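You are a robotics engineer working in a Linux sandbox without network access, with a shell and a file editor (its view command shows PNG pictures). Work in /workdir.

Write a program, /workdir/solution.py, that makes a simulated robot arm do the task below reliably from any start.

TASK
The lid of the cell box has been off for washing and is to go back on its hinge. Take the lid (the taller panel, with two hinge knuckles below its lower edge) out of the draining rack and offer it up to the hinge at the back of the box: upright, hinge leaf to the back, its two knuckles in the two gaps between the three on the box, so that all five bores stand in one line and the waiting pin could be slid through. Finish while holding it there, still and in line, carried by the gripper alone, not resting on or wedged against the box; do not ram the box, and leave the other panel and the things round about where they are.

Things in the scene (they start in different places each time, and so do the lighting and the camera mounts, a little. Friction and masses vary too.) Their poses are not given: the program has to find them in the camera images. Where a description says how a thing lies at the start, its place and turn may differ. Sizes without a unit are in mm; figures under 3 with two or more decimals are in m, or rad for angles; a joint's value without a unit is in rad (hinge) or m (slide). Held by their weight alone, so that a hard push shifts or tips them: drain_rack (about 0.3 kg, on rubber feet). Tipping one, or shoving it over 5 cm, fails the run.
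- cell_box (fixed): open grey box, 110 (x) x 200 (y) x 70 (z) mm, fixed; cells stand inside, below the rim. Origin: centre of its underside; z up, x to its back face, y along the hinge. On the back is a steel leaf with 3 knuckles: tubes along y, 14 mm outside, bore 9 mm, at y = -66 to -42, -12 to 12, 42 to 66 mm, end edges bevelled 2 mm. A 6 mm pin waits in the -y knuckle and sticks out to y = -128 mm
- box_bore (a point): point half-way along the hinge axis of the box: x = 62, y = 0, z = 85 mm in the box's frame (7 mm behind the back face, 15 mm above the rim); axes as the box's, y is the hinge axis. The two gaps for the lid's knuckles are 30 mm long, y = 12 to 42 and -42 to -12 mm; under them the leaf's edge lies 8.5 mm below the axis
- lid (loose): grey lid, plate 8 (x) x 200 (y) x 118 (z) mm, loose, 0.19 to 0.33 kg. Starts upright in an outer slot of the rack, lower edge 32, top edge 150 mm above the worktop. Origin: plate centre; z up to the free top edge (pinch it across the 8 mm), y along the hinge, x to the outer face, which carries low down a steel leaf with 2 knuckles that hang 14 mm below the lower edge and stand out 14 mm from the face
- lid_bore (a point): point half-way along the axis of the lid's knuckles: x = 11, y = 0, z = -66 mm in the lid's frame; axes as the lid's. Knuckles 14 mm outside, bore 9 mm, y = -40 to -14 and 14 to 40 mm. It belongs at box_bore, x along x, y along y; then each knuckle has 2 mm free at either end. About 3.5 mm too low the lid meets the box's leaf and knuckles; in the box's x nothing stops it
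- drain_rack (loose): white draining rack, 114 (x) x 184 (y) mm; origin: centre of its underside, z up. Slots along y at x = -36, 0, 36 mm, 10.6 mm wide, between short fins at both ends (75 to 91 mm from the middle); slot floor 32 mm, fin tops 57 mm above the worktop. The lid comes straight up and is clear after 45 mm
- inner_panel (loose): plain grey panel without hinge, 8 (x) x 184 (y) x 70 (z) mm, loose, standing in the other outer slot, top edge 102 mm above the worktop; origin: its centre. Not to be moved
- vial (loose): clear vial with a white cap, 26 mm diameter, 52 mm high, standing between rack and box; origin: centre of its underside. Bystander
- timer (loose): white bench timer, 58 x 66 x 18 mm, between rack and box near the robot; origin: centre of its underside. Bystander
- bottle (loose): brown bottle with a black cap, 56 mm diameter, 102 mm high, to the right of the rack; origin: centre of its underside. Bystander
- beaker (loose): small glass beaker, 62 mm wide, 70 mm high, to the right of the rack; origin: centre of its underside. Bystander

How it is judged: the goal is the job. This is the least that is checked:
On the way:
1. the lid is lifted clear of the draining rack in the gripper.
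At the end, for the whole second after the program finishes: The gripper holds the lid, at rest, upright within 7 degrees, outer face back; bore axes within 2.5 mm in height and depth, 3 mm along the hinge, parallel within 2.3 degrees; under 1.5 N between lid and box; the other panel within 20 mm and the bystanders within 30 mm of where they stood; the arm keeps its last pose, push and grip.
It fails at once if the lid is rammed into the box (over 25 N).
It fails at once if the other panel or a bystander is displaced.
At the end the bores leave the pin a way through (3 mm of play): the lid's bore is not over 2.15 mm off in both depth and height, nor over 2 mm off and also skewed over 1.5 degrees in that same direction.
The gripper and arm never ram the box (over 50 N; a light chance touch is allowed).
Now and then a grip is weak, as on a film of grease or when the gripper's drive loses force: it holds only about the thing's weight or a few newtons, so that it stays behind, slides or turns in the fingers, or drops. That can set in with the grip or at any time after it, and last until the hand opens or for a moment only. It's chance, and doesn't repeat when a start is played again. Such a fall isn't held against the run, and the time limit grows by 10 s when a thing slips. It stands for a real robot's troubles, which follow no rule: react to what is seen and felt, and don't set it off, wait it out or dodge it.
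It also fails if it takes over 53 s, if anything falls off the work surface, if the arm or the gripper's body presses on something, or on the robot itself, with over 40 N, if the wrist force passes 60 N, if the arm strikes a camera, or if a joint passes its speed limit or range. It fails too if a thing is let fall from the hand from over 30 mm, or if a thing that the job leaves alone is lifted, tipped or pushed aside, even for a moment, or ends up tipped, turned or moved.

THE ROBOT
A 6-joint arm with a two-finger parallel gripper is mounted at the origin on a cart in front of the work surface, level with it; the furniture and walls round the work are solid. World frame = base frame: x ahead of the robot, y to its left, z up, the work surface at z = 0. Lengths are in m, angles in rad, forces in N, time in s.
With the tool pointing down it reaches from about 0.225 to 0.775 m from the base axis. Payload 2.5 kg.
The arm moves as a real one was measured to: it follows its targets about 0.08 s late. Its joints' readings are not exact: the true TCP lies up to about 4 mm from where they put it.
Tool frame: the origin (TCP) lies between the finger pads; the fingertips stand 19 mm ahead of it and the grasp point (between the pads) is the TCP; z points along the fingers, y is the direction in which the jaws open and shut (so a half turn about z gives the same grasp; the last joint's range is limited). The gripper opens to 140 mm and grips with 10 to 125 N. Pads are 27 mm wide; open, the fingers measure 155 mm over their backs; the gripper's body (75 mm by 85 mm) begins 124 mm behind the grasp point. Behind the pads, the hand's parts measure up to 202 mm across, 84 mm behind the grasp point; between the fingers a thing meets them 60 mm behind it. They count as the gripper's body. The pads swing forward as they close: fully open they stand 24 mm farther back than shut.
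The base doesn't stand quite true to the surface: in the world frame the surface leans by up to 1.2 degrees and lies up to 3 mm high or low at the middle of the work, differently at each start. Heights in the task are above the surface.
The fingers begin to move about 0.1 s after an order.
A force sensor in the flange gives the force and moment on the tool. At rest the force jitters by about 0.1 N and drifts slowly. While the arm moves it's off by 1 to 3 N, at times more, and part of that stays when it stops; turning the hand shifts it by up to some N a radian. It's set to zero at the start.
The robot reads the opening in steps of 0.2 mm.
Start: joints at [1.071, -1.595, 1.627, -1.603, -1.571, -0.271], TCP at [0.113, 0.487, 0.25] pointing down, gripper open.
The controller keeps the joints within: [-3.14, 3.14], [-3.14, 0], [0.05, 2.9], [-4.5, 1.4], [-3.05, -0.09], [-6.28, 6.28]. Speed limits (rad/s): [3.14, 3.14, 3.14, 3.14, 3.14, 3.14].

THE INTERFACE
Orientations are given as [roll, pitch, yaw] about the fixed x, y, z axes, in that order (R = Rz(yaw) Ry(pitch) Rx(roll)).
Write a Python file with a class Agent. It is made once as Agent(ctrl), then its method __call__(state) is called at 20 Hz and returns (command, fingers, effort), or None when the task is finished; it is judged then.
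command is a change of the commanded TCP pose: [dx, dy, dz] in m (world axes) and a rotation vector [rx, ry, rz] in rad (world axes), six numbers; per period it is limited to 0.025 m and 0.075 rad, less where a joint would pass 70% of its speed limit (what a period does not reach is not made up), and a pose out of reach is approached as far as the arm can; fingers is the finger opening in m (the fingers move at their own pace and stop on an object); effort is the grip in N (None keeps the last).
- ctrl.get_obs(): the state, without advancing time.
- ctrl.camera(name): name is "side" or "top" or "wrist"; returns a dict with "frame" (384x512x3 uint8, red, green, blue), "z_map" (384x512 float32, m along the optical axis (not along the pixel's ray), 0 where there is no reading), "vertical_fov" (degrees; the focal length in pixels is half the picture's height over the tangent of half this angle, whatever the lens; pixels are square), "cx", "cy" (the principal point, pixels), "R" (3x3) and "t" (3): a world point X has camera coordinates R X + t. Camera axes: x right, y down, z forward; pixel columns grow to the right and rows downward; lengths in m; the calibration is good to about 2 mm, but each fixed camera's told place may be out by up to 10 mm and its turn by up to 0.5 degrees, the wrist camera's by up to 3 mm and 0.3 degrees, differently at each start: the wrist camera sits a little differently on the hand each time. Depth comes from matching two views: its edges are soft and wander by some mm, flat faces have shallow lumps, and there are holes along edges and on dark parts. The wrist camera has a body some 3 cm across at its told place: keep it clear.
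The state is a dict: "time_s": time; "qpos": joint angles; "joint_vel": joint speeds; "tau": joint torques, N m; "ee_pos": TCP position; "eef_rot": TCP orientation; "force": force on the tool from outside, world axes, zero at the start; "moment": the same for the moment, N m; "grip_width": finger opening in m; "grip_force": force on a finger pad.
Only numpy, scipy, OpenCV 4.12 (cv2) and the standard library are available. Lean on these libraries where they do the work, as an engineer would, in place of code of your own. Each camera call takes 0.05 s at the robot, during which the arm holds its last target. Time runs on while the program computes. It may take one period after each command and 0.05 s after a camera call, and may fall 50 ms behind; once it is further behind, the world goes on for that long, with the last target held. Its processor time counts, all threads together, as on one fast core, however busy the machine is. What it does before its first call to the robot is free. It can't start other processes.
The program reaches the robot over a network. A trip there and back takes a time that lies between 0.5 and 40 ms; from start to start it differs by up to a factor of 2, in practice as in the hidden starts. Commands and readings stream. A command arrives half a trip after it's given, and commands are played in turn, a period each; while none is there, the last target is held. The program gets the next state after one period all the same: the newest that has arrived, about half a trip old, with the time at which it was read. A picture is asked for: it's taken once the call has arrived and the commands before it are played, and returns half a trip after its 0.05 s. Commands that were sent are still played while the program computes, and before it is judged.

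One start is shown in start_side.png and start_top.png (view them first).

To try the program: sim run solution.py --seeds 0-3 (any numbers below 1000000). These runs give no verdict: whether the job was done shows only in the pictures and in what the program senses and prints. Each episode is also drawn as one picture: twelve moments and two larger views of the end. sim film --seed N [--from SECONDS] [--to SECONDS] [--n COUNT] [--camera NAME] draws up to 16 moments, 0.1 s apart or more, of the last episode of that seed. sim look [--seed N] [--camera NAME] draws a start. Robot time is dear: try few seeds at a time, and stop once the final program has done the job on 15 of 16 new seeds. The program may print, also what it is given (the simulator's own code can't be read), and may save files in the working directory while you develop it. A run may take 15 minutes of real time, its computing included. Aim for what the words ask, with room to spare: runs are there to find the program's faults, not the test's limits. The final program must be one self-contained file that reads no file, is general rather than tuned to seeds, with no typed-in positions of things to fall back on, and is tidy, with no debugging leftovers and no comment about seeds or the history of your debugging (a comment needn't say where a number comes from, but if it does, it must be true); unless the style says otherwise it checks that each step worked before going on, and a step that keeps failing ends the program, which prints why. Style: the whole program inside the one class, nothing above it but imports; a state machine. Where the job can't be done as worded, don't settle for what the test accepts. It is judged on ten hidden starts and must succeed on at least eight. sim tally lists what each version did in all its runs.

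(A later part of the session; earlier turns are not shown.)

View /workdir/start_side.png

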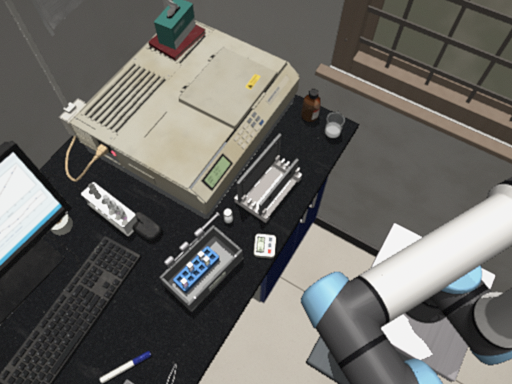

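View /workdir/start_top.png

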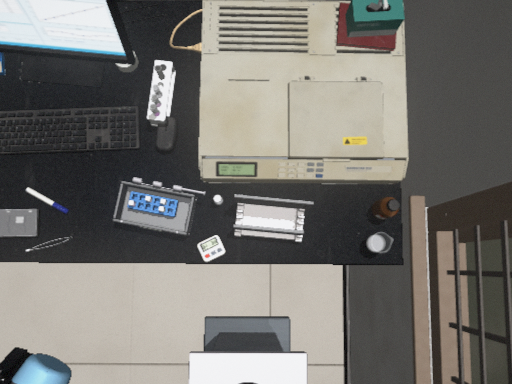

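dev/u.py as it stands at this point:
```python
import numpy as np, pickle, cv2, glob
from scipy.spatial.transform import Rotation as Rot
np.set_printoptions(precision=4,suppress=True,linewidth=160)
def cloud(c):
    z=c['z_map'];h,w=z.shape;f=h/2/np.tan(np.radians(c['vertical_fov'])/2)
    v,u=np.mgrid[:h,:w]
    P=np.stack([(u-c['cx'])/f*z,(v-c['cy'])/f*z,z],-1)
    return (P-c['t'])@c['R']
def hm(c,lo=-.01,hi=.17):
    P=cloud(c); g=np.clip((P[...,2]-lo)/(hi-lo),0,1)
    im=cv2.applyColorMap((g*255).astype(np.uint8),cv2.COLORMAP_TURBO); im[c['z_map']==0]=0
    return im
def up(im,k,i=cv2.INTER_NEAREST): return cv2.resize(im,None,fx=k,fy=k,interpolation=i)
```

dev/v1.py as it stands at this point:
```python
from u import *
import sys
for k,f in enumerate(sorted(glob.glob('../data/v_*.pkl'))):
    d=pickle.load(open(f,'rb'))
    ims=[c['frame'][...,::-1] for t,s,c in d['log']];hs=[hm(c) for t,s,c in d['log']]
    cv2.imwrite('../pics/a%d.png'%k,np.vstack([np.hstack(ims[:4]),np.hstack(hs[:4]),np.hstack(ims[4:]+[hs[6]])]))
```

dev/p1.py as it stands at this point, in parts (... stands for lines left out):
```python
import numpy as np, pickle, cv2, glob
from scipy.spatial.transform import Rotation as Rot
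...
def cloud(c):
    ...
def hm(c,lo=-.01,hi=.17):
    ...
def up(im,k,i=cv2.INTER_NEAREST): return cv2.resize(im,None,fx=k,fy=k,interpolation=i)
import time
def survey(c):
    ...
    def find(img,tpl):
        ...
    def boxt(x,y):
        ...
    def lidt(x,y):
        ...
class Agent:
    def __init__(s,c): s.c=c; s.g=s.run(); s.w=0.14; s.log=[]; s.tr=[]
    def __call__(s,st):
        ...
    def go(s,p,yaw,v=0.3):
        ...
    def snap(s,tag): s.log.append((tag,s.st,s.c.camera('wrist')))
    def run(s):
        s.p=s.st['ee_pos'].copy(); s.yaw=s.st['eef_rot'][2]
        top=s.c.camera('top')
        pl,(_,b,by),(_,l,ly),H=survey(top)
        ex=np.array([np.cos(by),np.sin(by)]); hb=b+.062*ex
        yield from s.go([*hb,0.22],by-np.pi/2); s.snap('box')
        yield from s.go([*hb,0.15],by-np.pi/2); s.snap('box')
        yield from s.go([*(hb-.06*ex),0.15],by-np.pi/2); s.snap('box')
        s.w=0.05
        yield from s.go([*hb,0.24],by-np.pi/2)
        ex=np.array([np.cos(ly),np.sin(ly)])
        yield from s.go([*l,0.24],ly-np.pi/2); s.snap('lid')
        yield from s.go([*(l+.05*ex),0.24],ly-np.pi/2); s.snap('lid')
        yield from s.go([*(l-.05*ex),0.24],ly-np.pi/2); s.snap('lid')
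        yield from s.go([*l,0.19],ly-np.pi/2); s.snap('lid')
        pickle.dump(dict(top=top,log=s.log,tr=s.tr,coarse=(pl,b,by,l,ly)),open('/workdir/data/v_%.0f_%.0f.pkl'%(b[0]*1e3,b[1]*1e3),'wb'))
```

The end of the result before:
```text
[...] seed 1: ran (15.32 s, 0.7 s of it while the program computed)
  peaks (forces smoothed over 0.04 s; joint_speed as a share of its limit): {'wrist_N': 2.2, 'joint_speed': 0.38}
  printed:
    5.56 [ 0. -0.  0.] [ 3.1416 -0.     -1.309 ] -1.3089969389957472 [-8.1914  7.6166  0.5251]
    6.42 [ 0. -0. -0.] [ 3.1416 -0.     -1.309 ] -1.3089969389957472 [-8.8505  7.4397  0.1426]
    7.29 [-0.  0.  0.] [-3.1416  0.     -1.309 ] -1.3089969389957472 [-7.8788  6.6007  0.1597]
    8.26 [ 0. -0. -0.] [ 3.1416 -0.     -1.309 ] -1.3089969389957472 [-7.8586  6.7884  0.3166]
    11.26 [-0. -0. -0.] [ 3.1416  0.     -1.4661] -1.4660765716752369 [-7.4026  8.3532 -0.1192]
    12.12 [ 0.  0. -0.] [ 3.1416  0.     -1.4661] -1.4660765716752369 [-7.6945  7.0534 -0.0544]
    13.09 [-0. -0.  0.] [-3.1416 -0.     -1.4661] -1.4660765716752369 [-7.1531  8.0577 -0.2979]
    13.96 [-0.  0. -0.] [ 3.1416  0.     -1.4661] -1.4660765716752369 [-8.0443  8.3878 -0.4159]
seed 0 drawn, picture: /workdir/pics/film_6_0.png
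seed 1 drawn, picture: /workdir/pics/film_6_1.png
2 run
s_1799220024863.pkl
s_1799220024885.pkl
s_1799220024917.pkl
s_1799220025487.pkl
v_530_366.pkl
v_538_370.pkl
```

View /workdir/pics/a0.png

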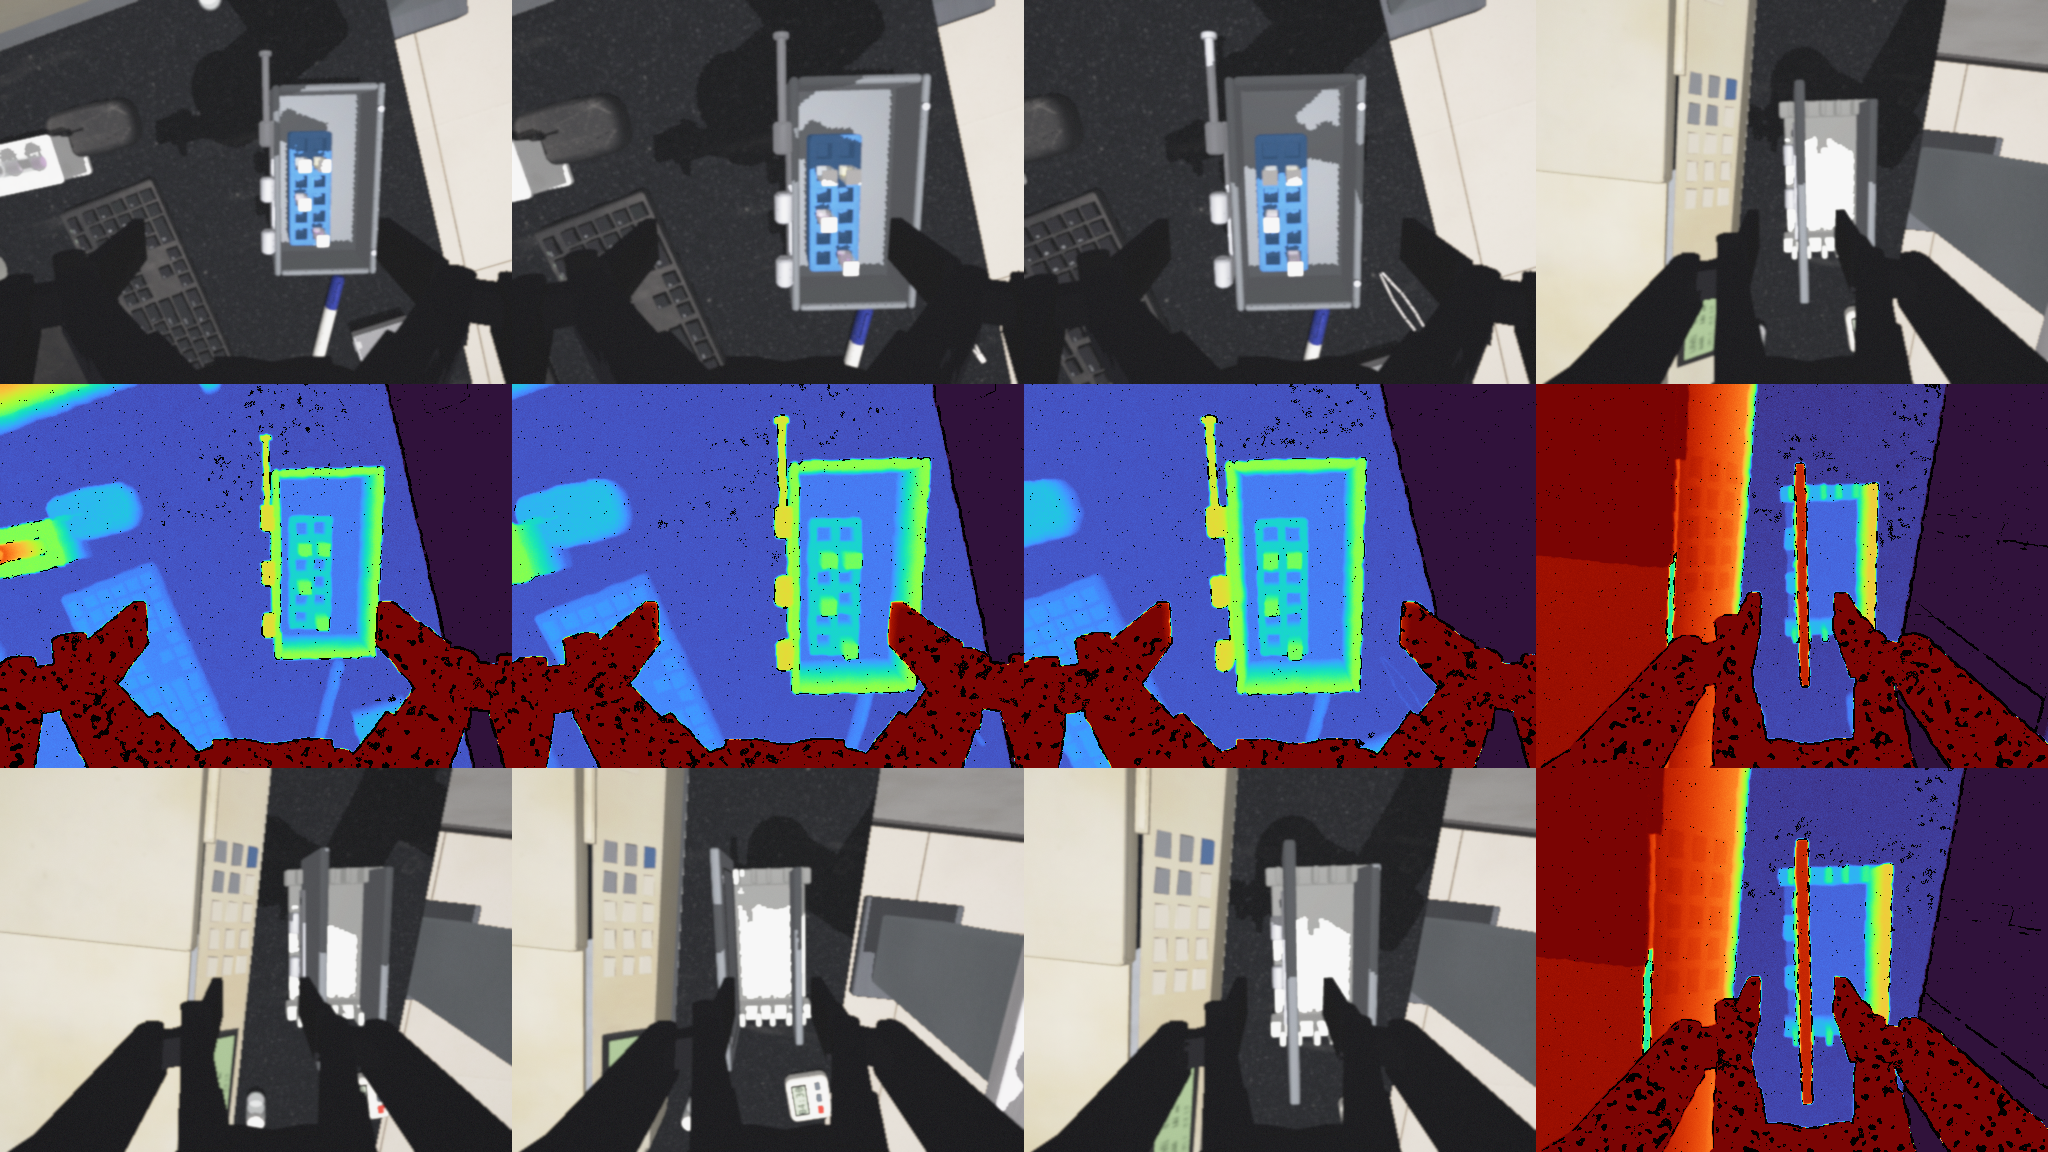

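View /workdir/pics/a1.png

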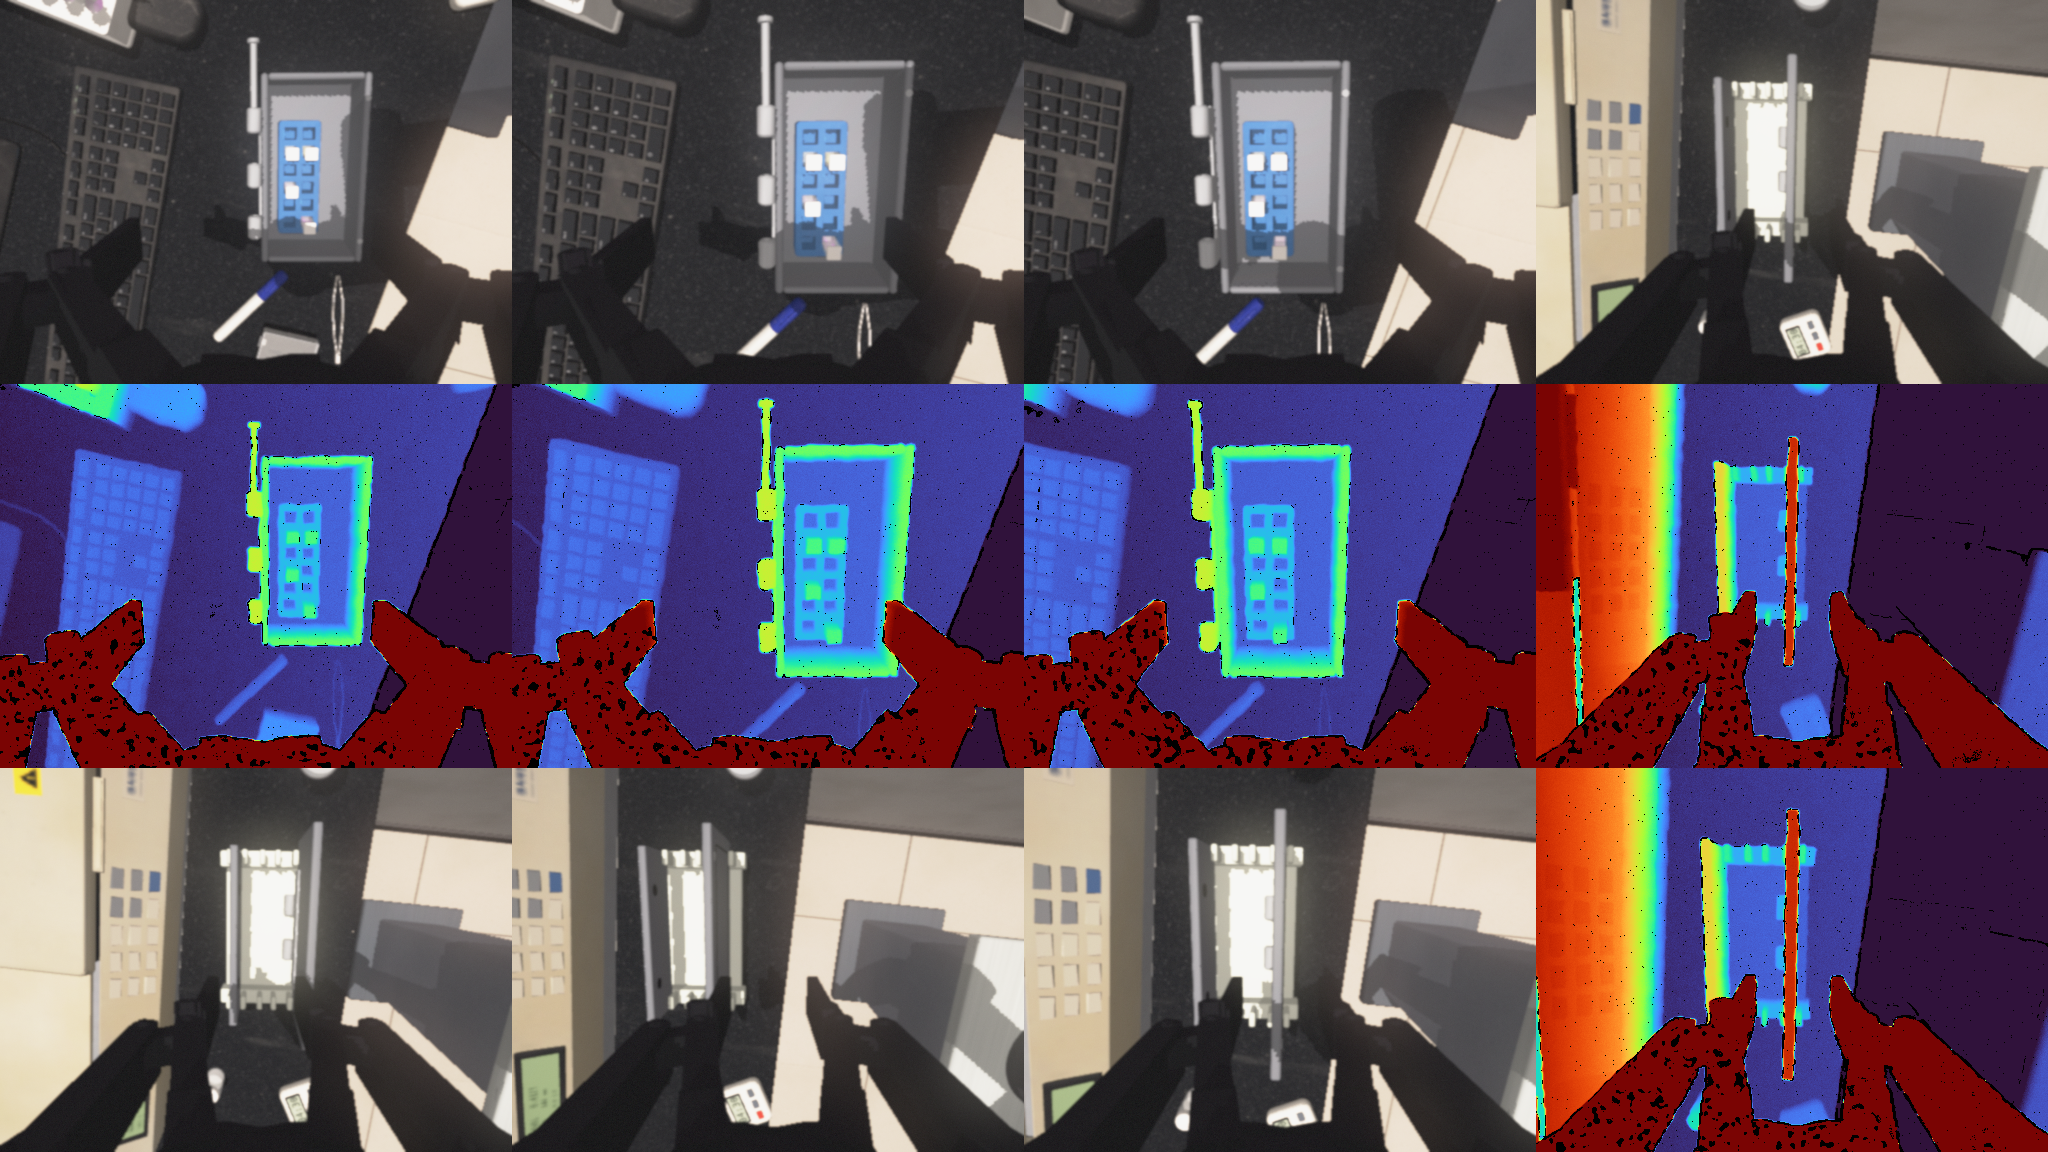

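```bash
cd /workdir/dev; cat > v2.py <<'E'
from u import *
rows=[]
for k,f in enumerate(sorted(glob.glob('../data/v_*.pkl'))):
    d=pickle.load(open(f,'rb'))
    r=[]
    for i,x0,lo,hi in((1,225,.05,.105),(2,150,.05,.105),(6,215,.135,.165)):
        c=d['log'][i][2]
        r+=[up(c['frame'][10:330,x0:x0+80,::-1],4,cv2.INTER_CUBIC),up(hm(c,lo,hi)[10:330,x0:x0+80],4)]
    cv2.imwrite('../pics/a%d.png'%k,np.hstack(r))
    for t,s,c in d['log']:
        P=cloud(c)[c['z_map']>0]; T=P[np.abs(P[:,2])<.012]
        A=np.c_[T[:,:2]-[.55,.2],np.ones(len(T))]; keep=np.ones(len(T),bool)
        for tol in (.006,.004,.003,.002,.002):
            pl=np.linalg.lstsq(A[keep],T[keep,2],rcond=None)[0]; keep=np.abs(A@pl-T[:,2])<tol
        print(t,pl,keep.sum(),(A@pl-T[:,2])[keep].std())
    print(d['coarse'])
E
python3 v2.py
```

View /workdir/pics/a0.png

View /workdir/pics/a1.png

```text
box [0.004  0.0039 0.0059] 76730 0.0007947431736311239
box [0.004  0.0038 0.006 ] 85582 0.0007420245255065354
box [0.0043 0.0039 0.0063] 73710 0.0007455220311098716
lid [-0.001   0.0077  0.0036] 34840 0.0008138804346058107
lid [-0.0006  0.0076  0.0037] 30538 0.0008134727985097624
lid [-0.0014  0.0081  0.0035] 36508 0.0008132602073491798
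lid [-0.0012  0.0078  0.0037] 37033 0.0007793784721240605
(array([-0.0013,  0.0119,  0.0046]), array([0.53 , 0.366]), np.float64(-0.3141592653589793), array([ 0.546, -0.09 ]), np.float64(0.10471975511965978))
box [-0.0155 -0.0063 -0.0002] 80543 0.0008034072700619512
box [-0.0155 -0.0063 -0.    ] 80746 0.0007499878565921385
box [-0.0155 -0.0063 -0.0002] 69038 0.0007531630665724079
lid [-0.0212 -0.0038 -0.0031] 38967 0.0008178846734006718
lid [-0.0206 -0.0043 -0.0029] 33477 0.0008136985693512919
lid [-0.0218 -0.0033 -0.0034] 40031 0.0008164743974503882
lid [-0.0209 -0.0038 -0.003 ] 38290 0.0007817128897840711
(array([-0.0177,  0.0053,  0.0098]), array([0.538, 0.37 ]), np.float64(0.2617993877991494), array([ 0.466, -0.118]), np.float64(0.10471975511965978))
```

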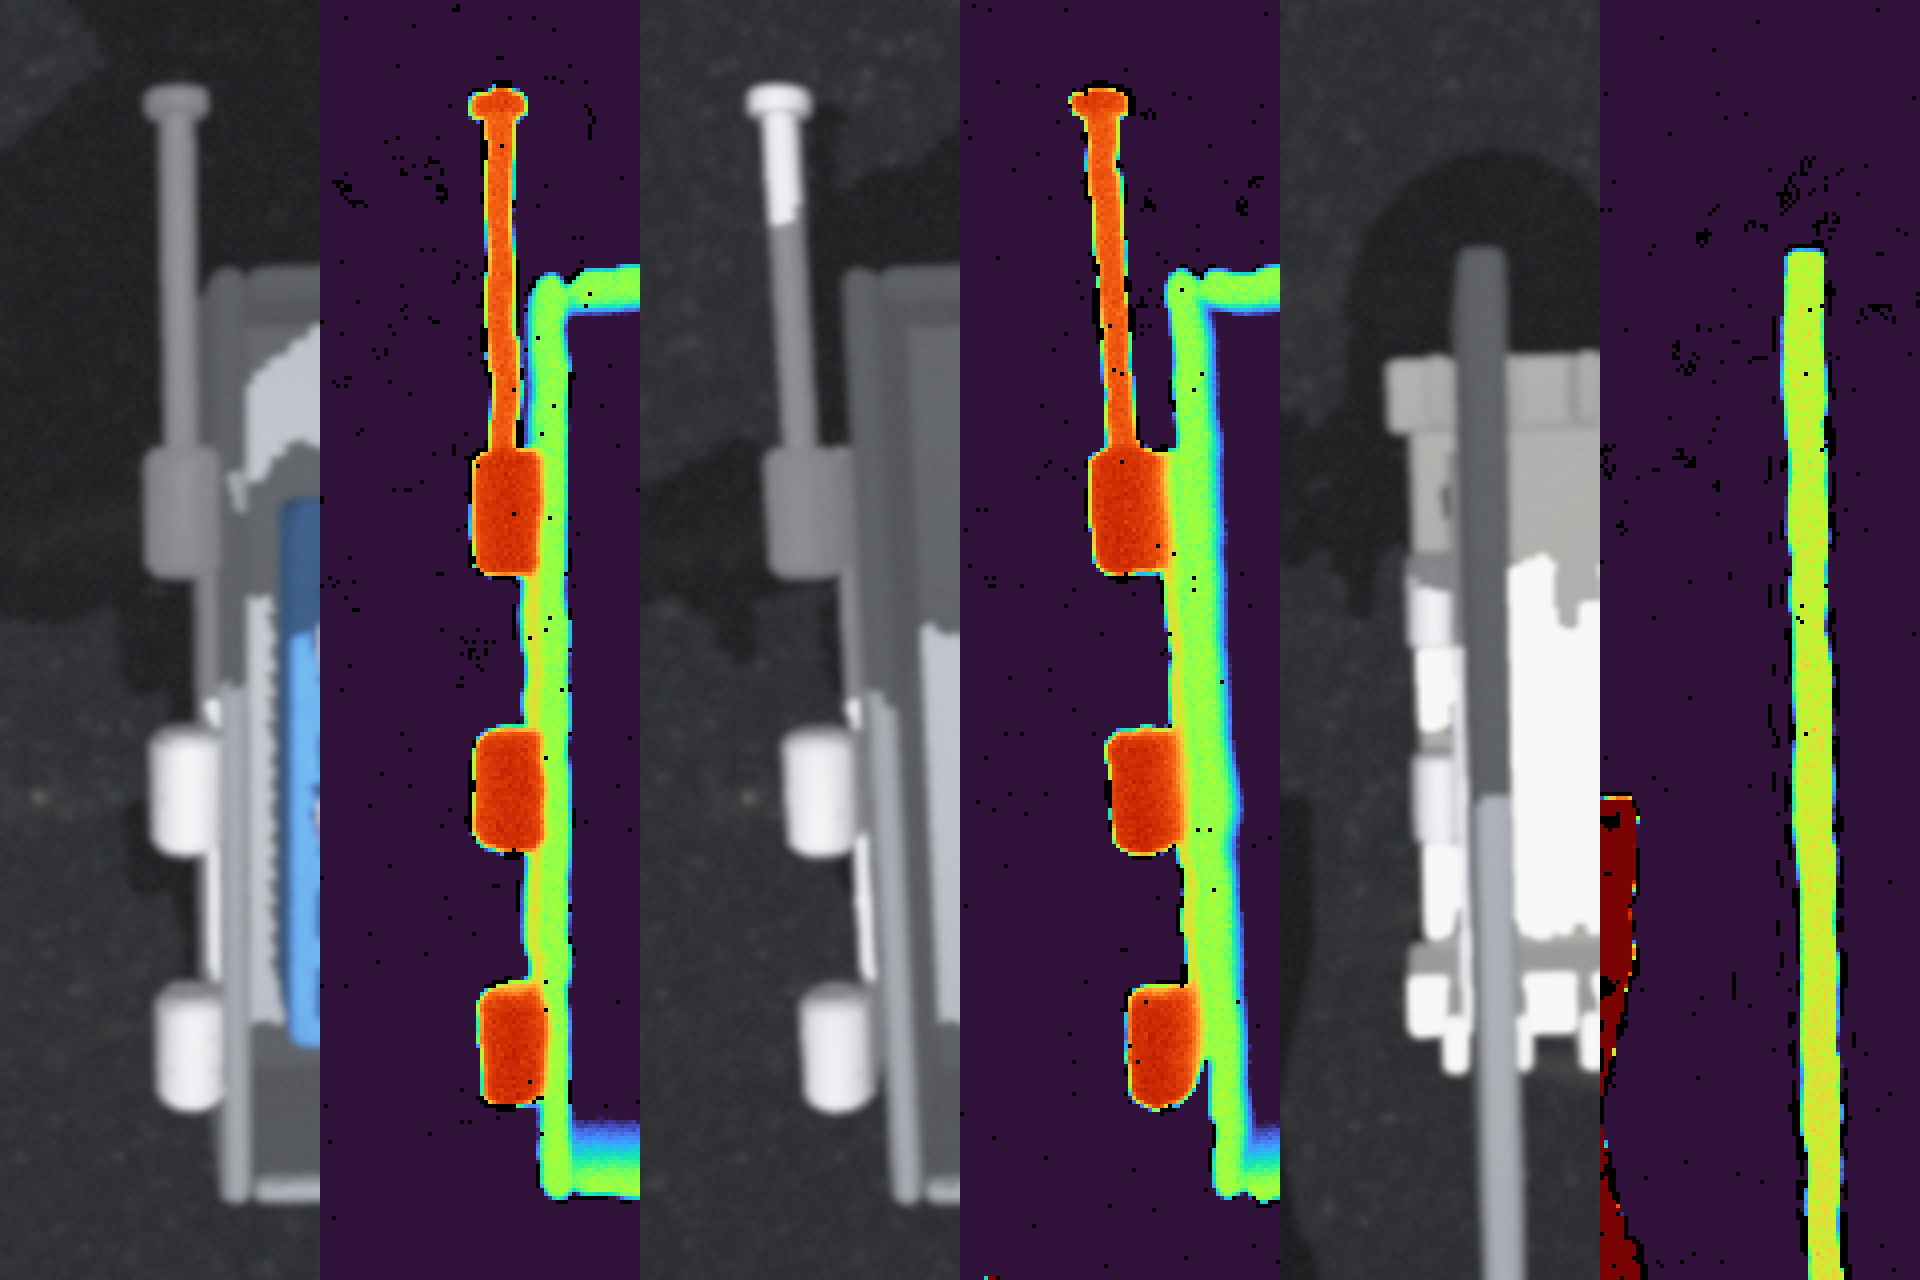

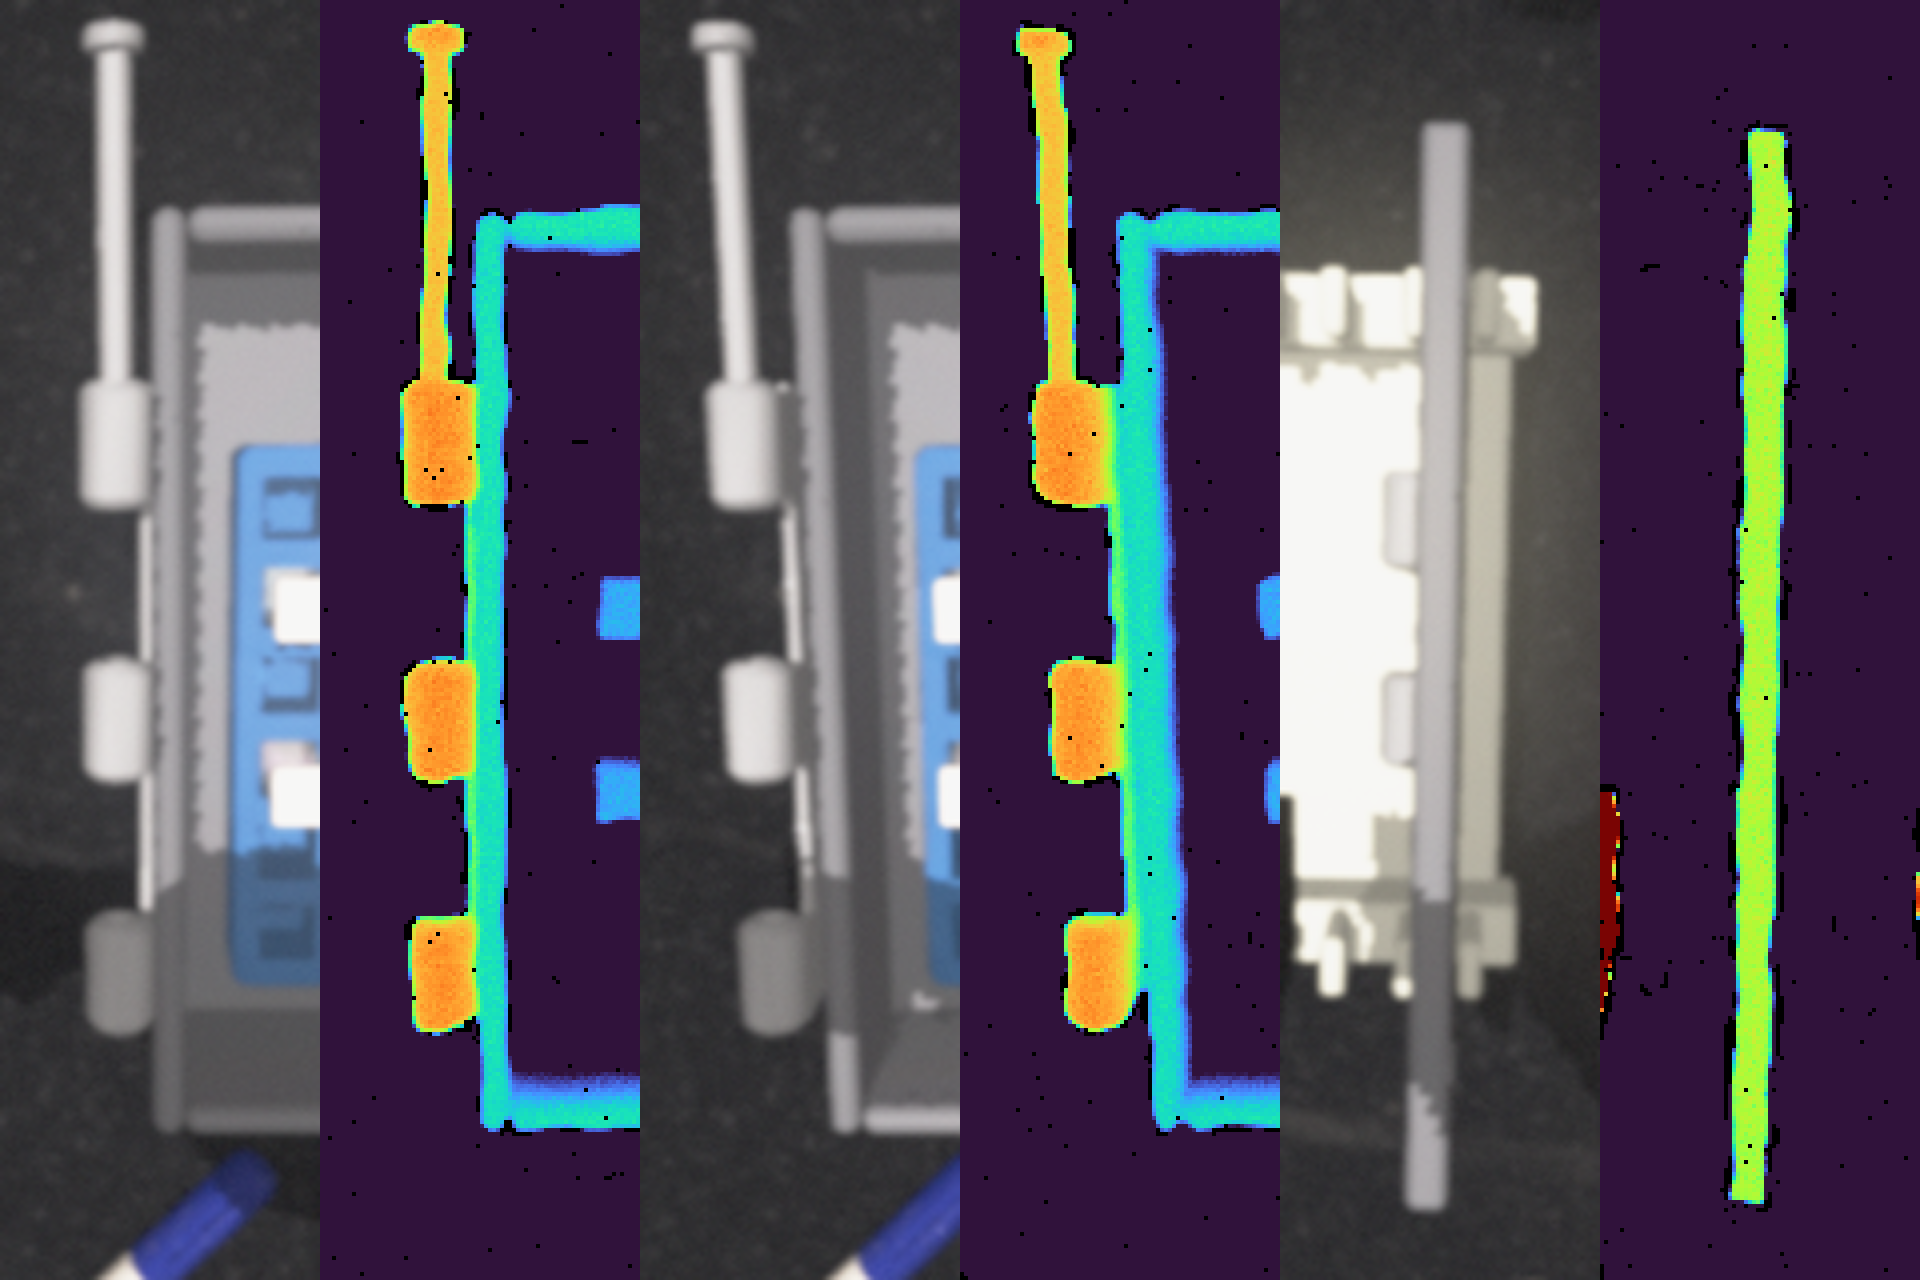

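```bash
cd /workdir; python3 - <<'E'
s=open('dev/p1.py').read().split("    def run(s):")[0].replace("s.w,None","s.w,60")
open('dev/p2.py','w').write(s+'''
    def run(s):
        s.p=s.st['ee_pos'].copy(); s.yaw=s.st['eef_rot'][2]
        top=s.c.camera('top')
        pl,(_,b,by),(_,l,ly),H=survey(top)
        ex=np.array([np.cos(by),np.sin(by)]); hb=b+.062*ex
        yield from s.go([*hb,0.15],by-np.pi/2); s.snap('box');s.snap('box')
        def line(c,ctr,yaw,lo,hi,hw):
            P=cloud(c)[c['z_map']>0]; ex=np.array([np.cos(yaw),np.sin(yaw)]); ey=np.array([-ex[1],ex[0]])
            x=(P[:,:2]-ctr)@ex;y=(P[:,:2]-ctr)@ey
            k=(abs(x)<.022)&(abs(y)<hw)&(P[:,2]>lo)&(P[:,2]<hi)
            z=np.percentile(P[k,2],70); k&=abs(P[:,2]-z)<.004
            a=np.polyfit(y[k],x[k],1); ym=np.percentile(y[k],[.5,99.5]).mean()
            return ctr+ym*ey+np.polyval(a,ym)*ex,yaw-np.arctan(a[0]),np.median(P[k,2]),np.percentile(y[k],[.5,99.5])
        c=s.log[-1][2]
        P=cloud(c)[c['z_map']>0]; ey=np.array([-ex[1],ex[0]]);x=(P[:,:2]-hb)@ex;y=(P[:,:2]-hb)@ey
        T=np.median(P[(abs(x-.03)<.015)&(abs(y)<.08),2])
        hb,by,hz,e=line(c,hb,by,T+.081,T+.1,.16); ex=np.array([np.cos(by),np.sin(by)]);ey=np.array([-ex[1],ex[0]]); hb=hb+ey*((e[1]-e[0])/2-.066); hz-=.0055
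        print(hb,by,hz,e)
        s.w=0.04
        yield from s.go([*hb,0.21],by-np.pi/2)
        yield from s.go([*l,0.21],ly-np.pi/2); s.snap('lid')
        l,ly,lz,e=line(s.log[-1][2],l,ly,.13,.165,.13);print(l,ly,lz,e)
        yield from s.go([*l,lz+.035],ly-np.pi/2); s.snap('lid')
        l,ly,lz,e=line(s.log[-1][2],l,ly,.13,.165,.13);print(l,ly,lz,e)
        yield from s.go([*l,lz-.035],ly-np.pi/2,.1); s.snap('pre')
        s.w=0
        for i in range(24):
            yield np.zeros(6),0,60
            if i%2: print(s.st['grip_width'],s.st['grip_force'],s.st['force'],s.st['moment'])
        s.snap('held')
        yield from s.go([*l,lz+.03],ly-np.pi/2,.08); s.snap('held')
        yield from s.go([*l,.24],ly-np.pi/2,.2); s.snap('held')
        g=hb-.011*ex
        yield from s.go([*g,.24],by-np.pi/2); s.snap('held')
        yield from s.go([*g,hz+.09+.02],by-np.pi/2); s.snap('held');s.snap('held')
        yield from s.go([*g,hz+.09+.008],by-np.pi/2,.02); s.snap('held');s.snap('held')
        pickle.dump(dict(top=top,log=s.log,tr=s.tr,coarse=(pl,hb,by,hz,l,ly,lz)),open('/workdir/data/g_%.0f_%.0f.pkl'%(b[0]*1e3,b[1]*1e3),'wb'))
''')
E
sim run dev/p2.py --seeds 1-2; ls data
cat > dev/v1.py <<'E'
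from u import *
import sys
for k,f in enumerate(sorted(glob.glob('../data/g_*.pkl'))):
    d=pickle.load(open(f,'rb'))
    L=[d['log'][i][2] for i in (4,5,7,9,11)]
    cv2.imwrite('../pics/a%d.png'%k,np.vstack([np.hstack([up(c['frame'][:,160:360,::-1],2) for c in L]),np.hstack([up(hm(c,0,.28)[:,160:360],2) for c in L])]))
E
cd dev; python3 v1.py
```

View /workdir/pics/a0.png

View /workdir/pics/a1.png

```text
seed 1: stopped at 5.58 s: the program stopped with an error, or used up its computing time (5.58 s, 0.6 s of it while the program computed)
  peaks (forces smoothed over 0.04 s; joint_speed as a share of its limit): {'wrist_N': 0.19, 'joint_speed': 0.22}
  printed:
    Traceback (most recent call last):
      File "/workdir/dev/p2.py", line 48, in __call__
        try: return next(s.g)
                    ~~~~^^^^^
      File "/workdir/dev/p2.py", line 77, in run
        hb,by,hz,e=line(c,hb,by,T+.081,T+.1,.16); ex=np.array([np.cos(by),np.sin(by)]);ey=np.array([-ex[1],ex[0]]); hb=hb+ey*((e[1]-e[0])/2-.066); hz-=.0055
                   ~~~~^^^^^^^^^^^^^^^^^^^^^^^^^
      File "/workdir/dev/p2.py", line 71, in line
        z=np.percentile(P[k,2],70); k&=abs(P[:,2]-z)<.004
    IndexError: index -1 is out of bounds for axis 0 with size 0
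    5.46 [ 0. -0.  0.] [-3.1416 -0.     -1.309 ] -1.3089969389957472 [-8.2746  7.5711  0.5252]
seed 2: stopped at 6.44 s: the program stopped with an error, or used up its computing time (6.44 s, 0.61 s of it while the program computed)
  peaks (forces smoothed over 0.04 s; joint_speed as a share of its limit): {'wrist_N': 0.15, 'joint_speed': 0.23}
  printed:
    Traceback (most recent call last):
      File "/workdir/dev/p2.py", line 48, in __call__
        try: return next(s.g)
                    ~~~~^^^^^
      File "/workdir/dev/p2.py", line 77, in run
        hb,by,hz,e=line(c,hb,by,T+.081,T+.1,.16); ex=np.array([np.cos(by),np.sin(by)]);ey=np.array([-ex[1],ex[0]]); hb=hb+ey*((e[1]-e[0])/2-.066); hz-=.0055
                   ~~~~^^^^^^^^^^^^^^^^^^^^^^^^^
      File "/workdir/dev/p2.py", line 71, in line
        z=np.percentile(P[k,2],70); k&=abs(P[:,2]-z)<.004
    IndexError: index -1 is out of bounds for axis 0 with size 0
    6.32 [ 0. -0. -0.] [ 3.1416 -0.     -1.8326] -1.832595714594046 [-3.8877  1.8251  0.0859]
seed 1 drawn, picture: /workdir/pics/film_8_1.png
seed 2 drawn, picture: /workdir/pics/film_8_2.png
2 run
s_1799220024863.pkl
s_1799220024885.pkl
s_1799220024917.pkl
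s_1799220025487.pkl
v_530_366.pkl
v_538_370.pkl
```

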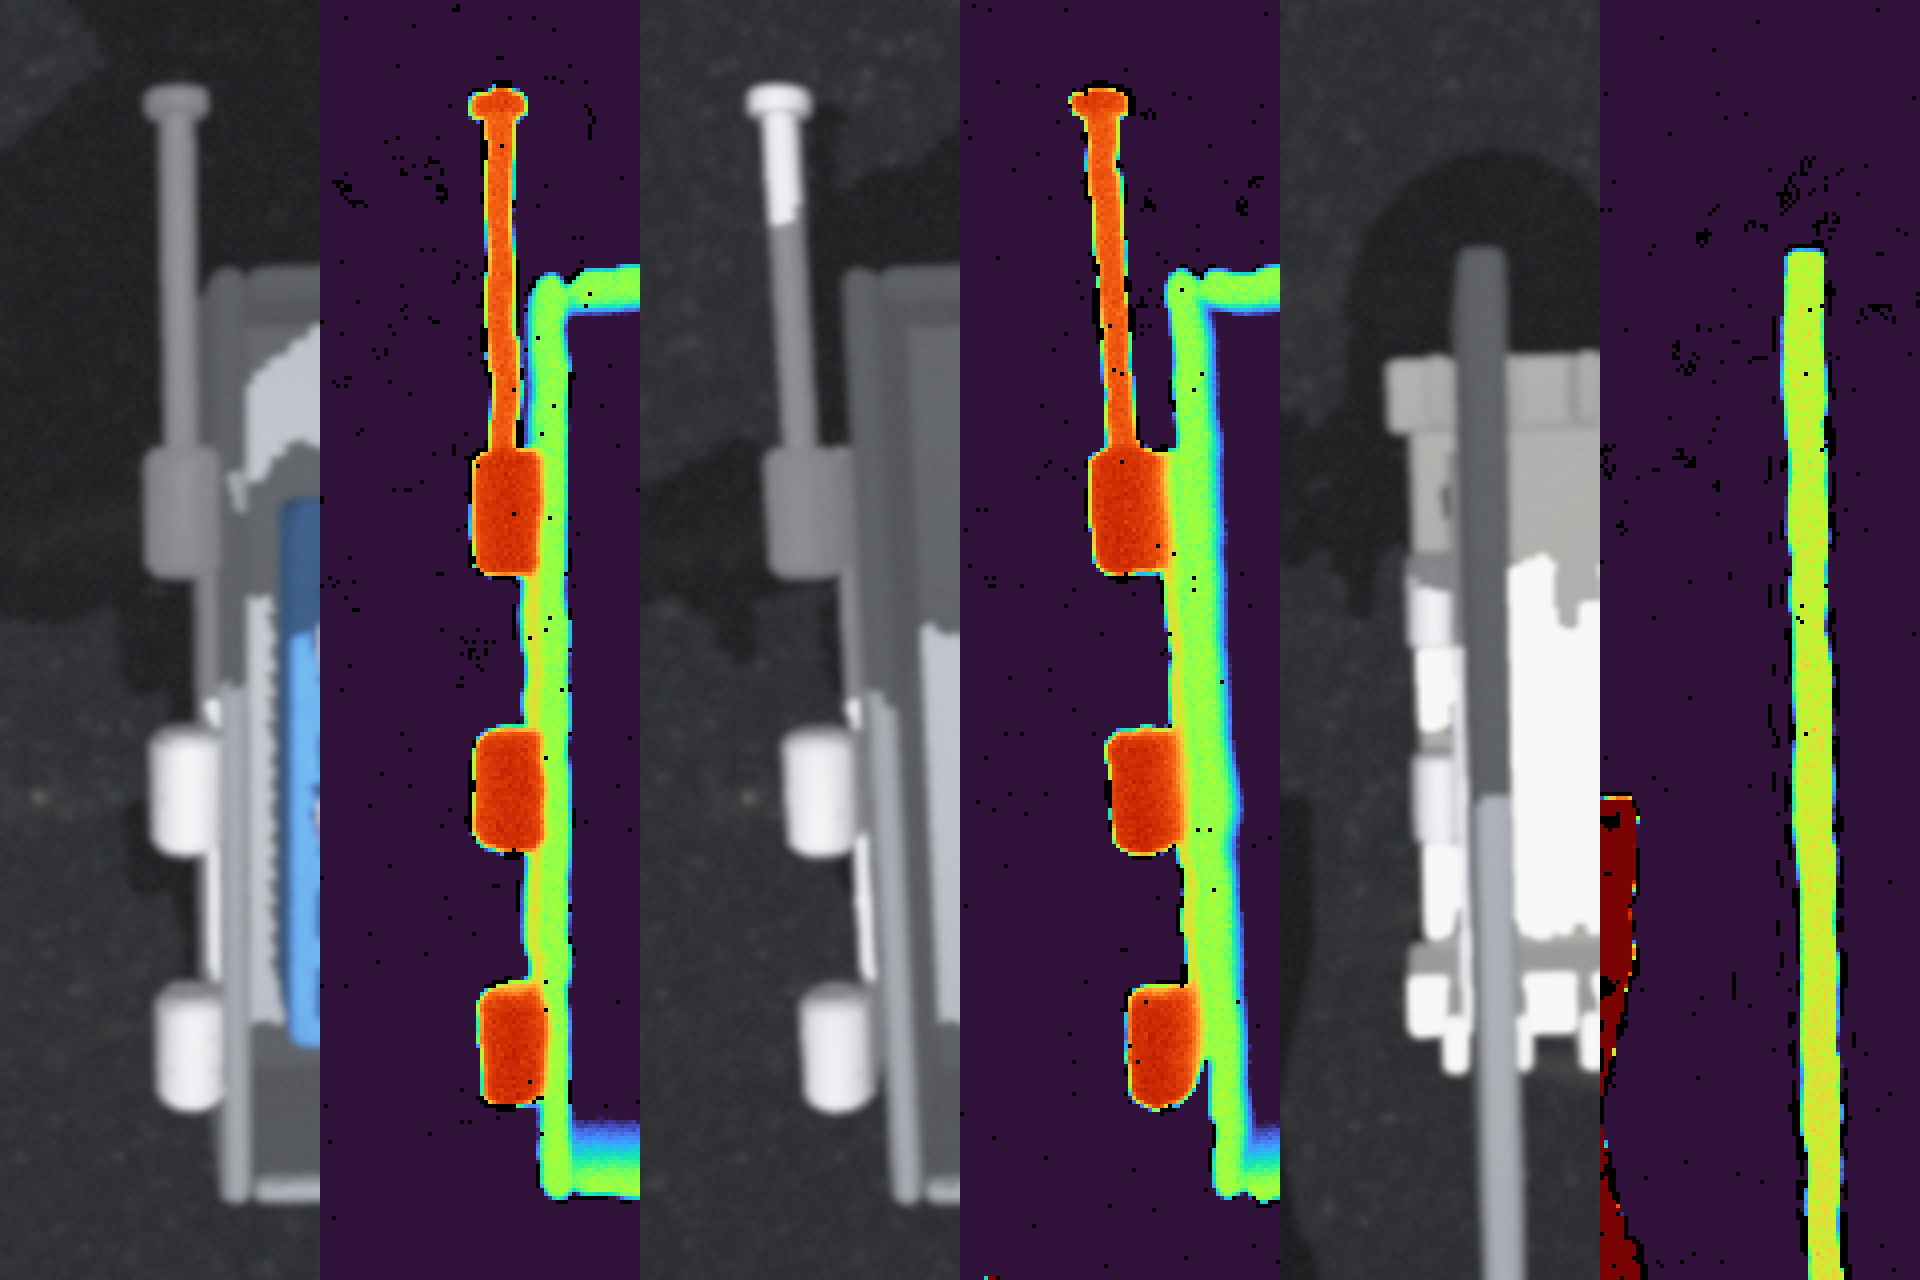

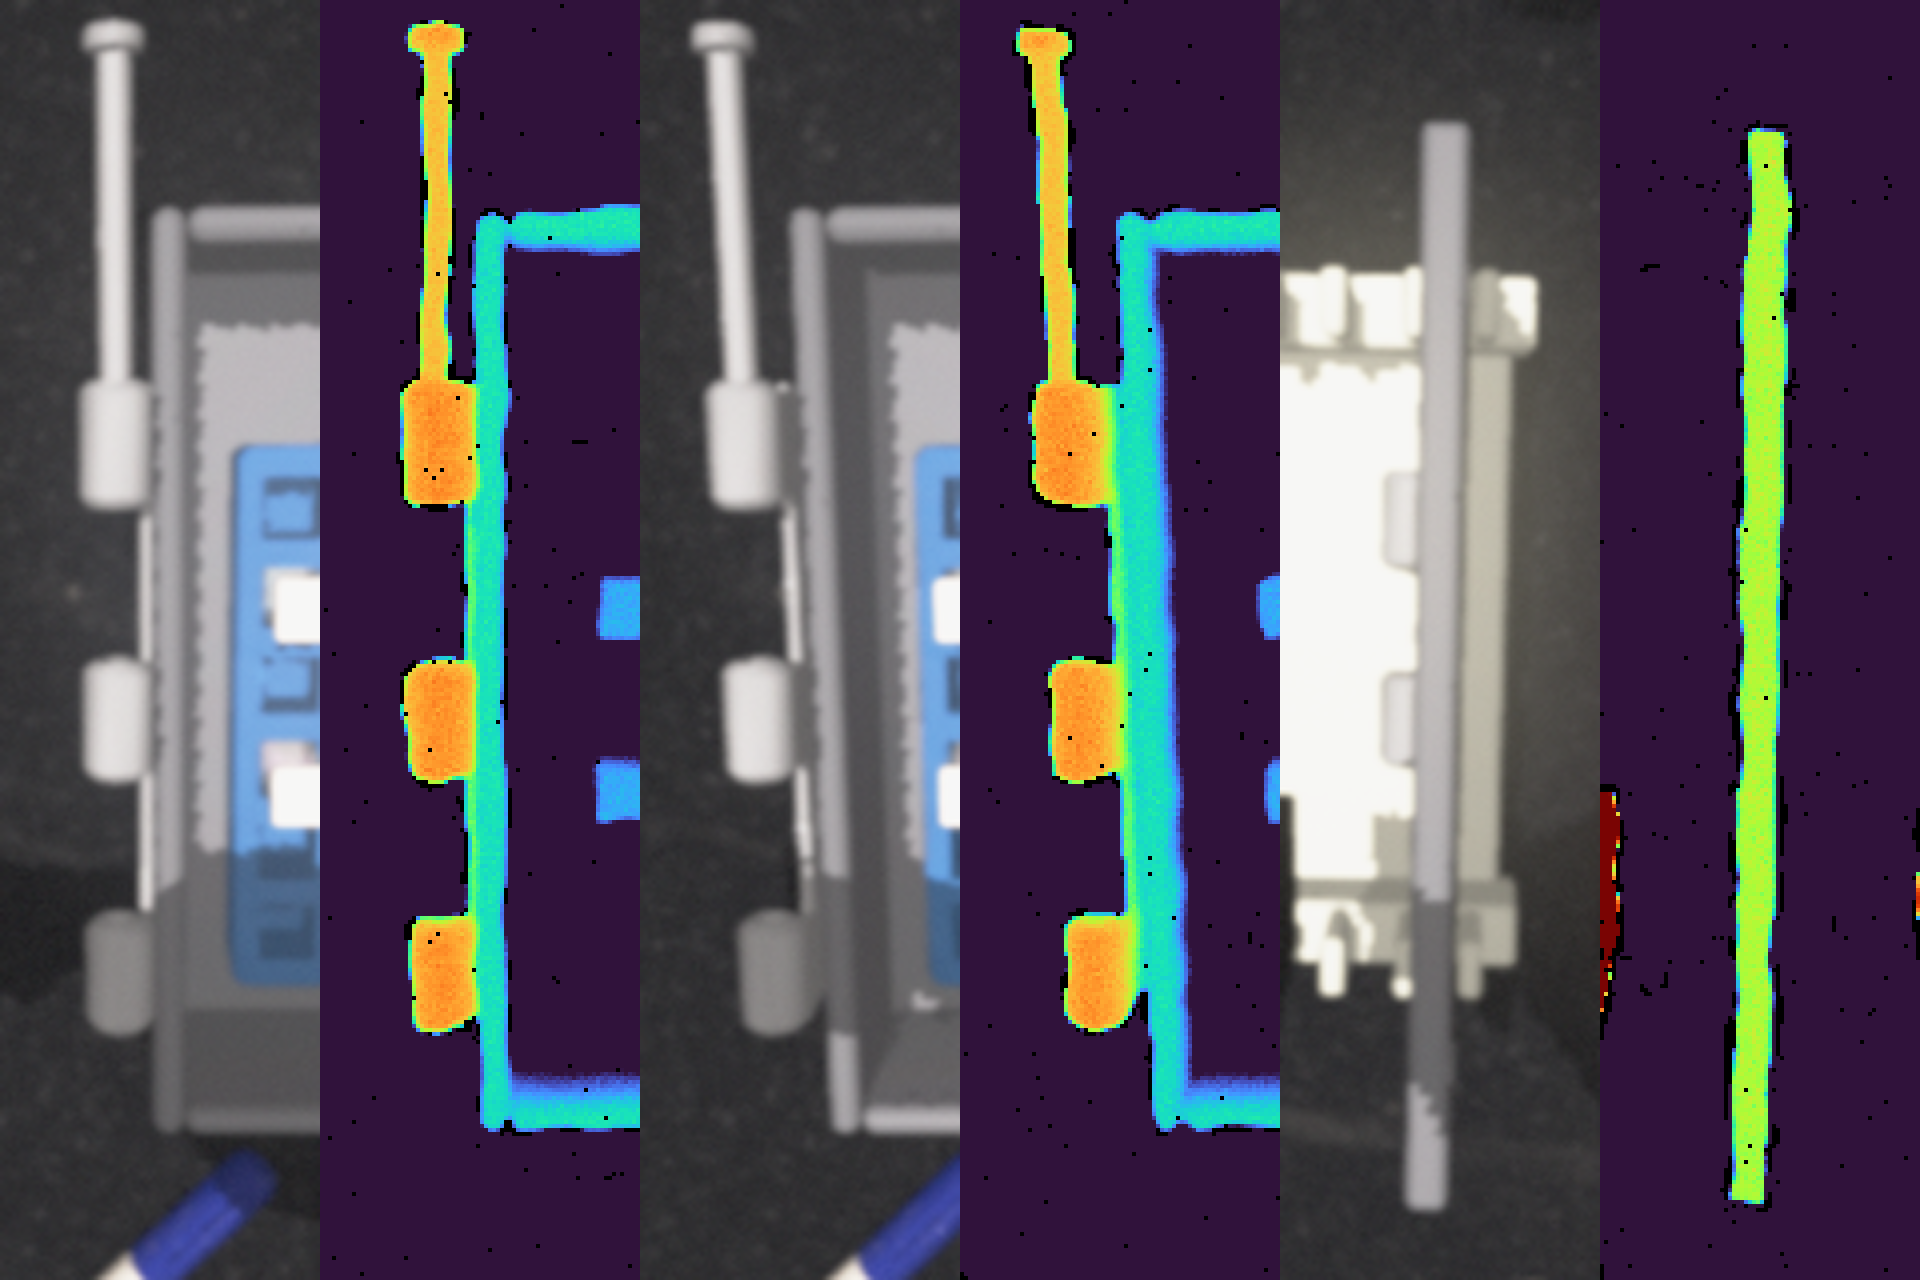

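```bash
cd /workdir; sed -i 's/T=np.median(P\[(abs(x-.03)<.015)&(abs(y)<.08),2\])/T=np.median(P[(abs(x-.03)<.015)\&(abs(y)<.08)\&(P[:,2]<.03),2])/' dev/p2.py; cat > dev/t.py <<'E'
from u import *
import textwrap
src=open('p2.py').read(); exec(textwrap.dedent(src[src.index("        def line("):src.index("        c=s.log[-1][2]")]))
for f in glob.glob('../data/v_*'):
    d=pickle.load(open(f,'rb')); pl,b,by,l,ly=d['coarse'];ex=np.array([np.cos(by),np.sin(by)]); hb=b+.062*ex
    c=d['log'][1][2];P=cloud(c)[c['z_map']>0]; ey=np.array([-ex[1],ex[0]]);x=(P[:,:2]-hb)@ex;y=(P[:,:2]-hb)@ey
    T=np.median(P[(abs(x-.03)<.015)&(abs(y)<.08)&(P[:,2]<.03),2])
    print(T,hb,by,line(c,hb,by,T+.081,T+.1,.16)); print(l,ly,line(d['log'][6][2],l,ly,.13,.165,.13))
E
cd dev; python3 t.py
```

```text
-0.0024772918052058286 [0.5979 0.386 ] 0.2617993877991494 (array([0.6131, 0.3417]), np.float64(0.26875705448233944), np.float64(0.08849913764239292), array([-0.1418,  0.0482]))
[ 0.466 -0.118] 0.10471975511965978 (array([ 0.4718, -0.1399]), np.float64(0.08661403378412187), np.float64(0.15042679148076213), array([-0.1192,  0.0744]))
0.006809807688958299 [0.589  0.3468] -0.3141592653589793 (array([0.5693, 0.3173]), np.float64(-0.2908673523116447), np.float64(0.0972550294832625), array([-0.129 ,  0.0606]))
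[ 0.546 -0.09 ] 0.10471975511965978 (array([ 0.5394, -0.0934]), np.float64(0.13435067781016324), np.float64(0.15164919795467302), array([-0.1002,  0.0949]))
```

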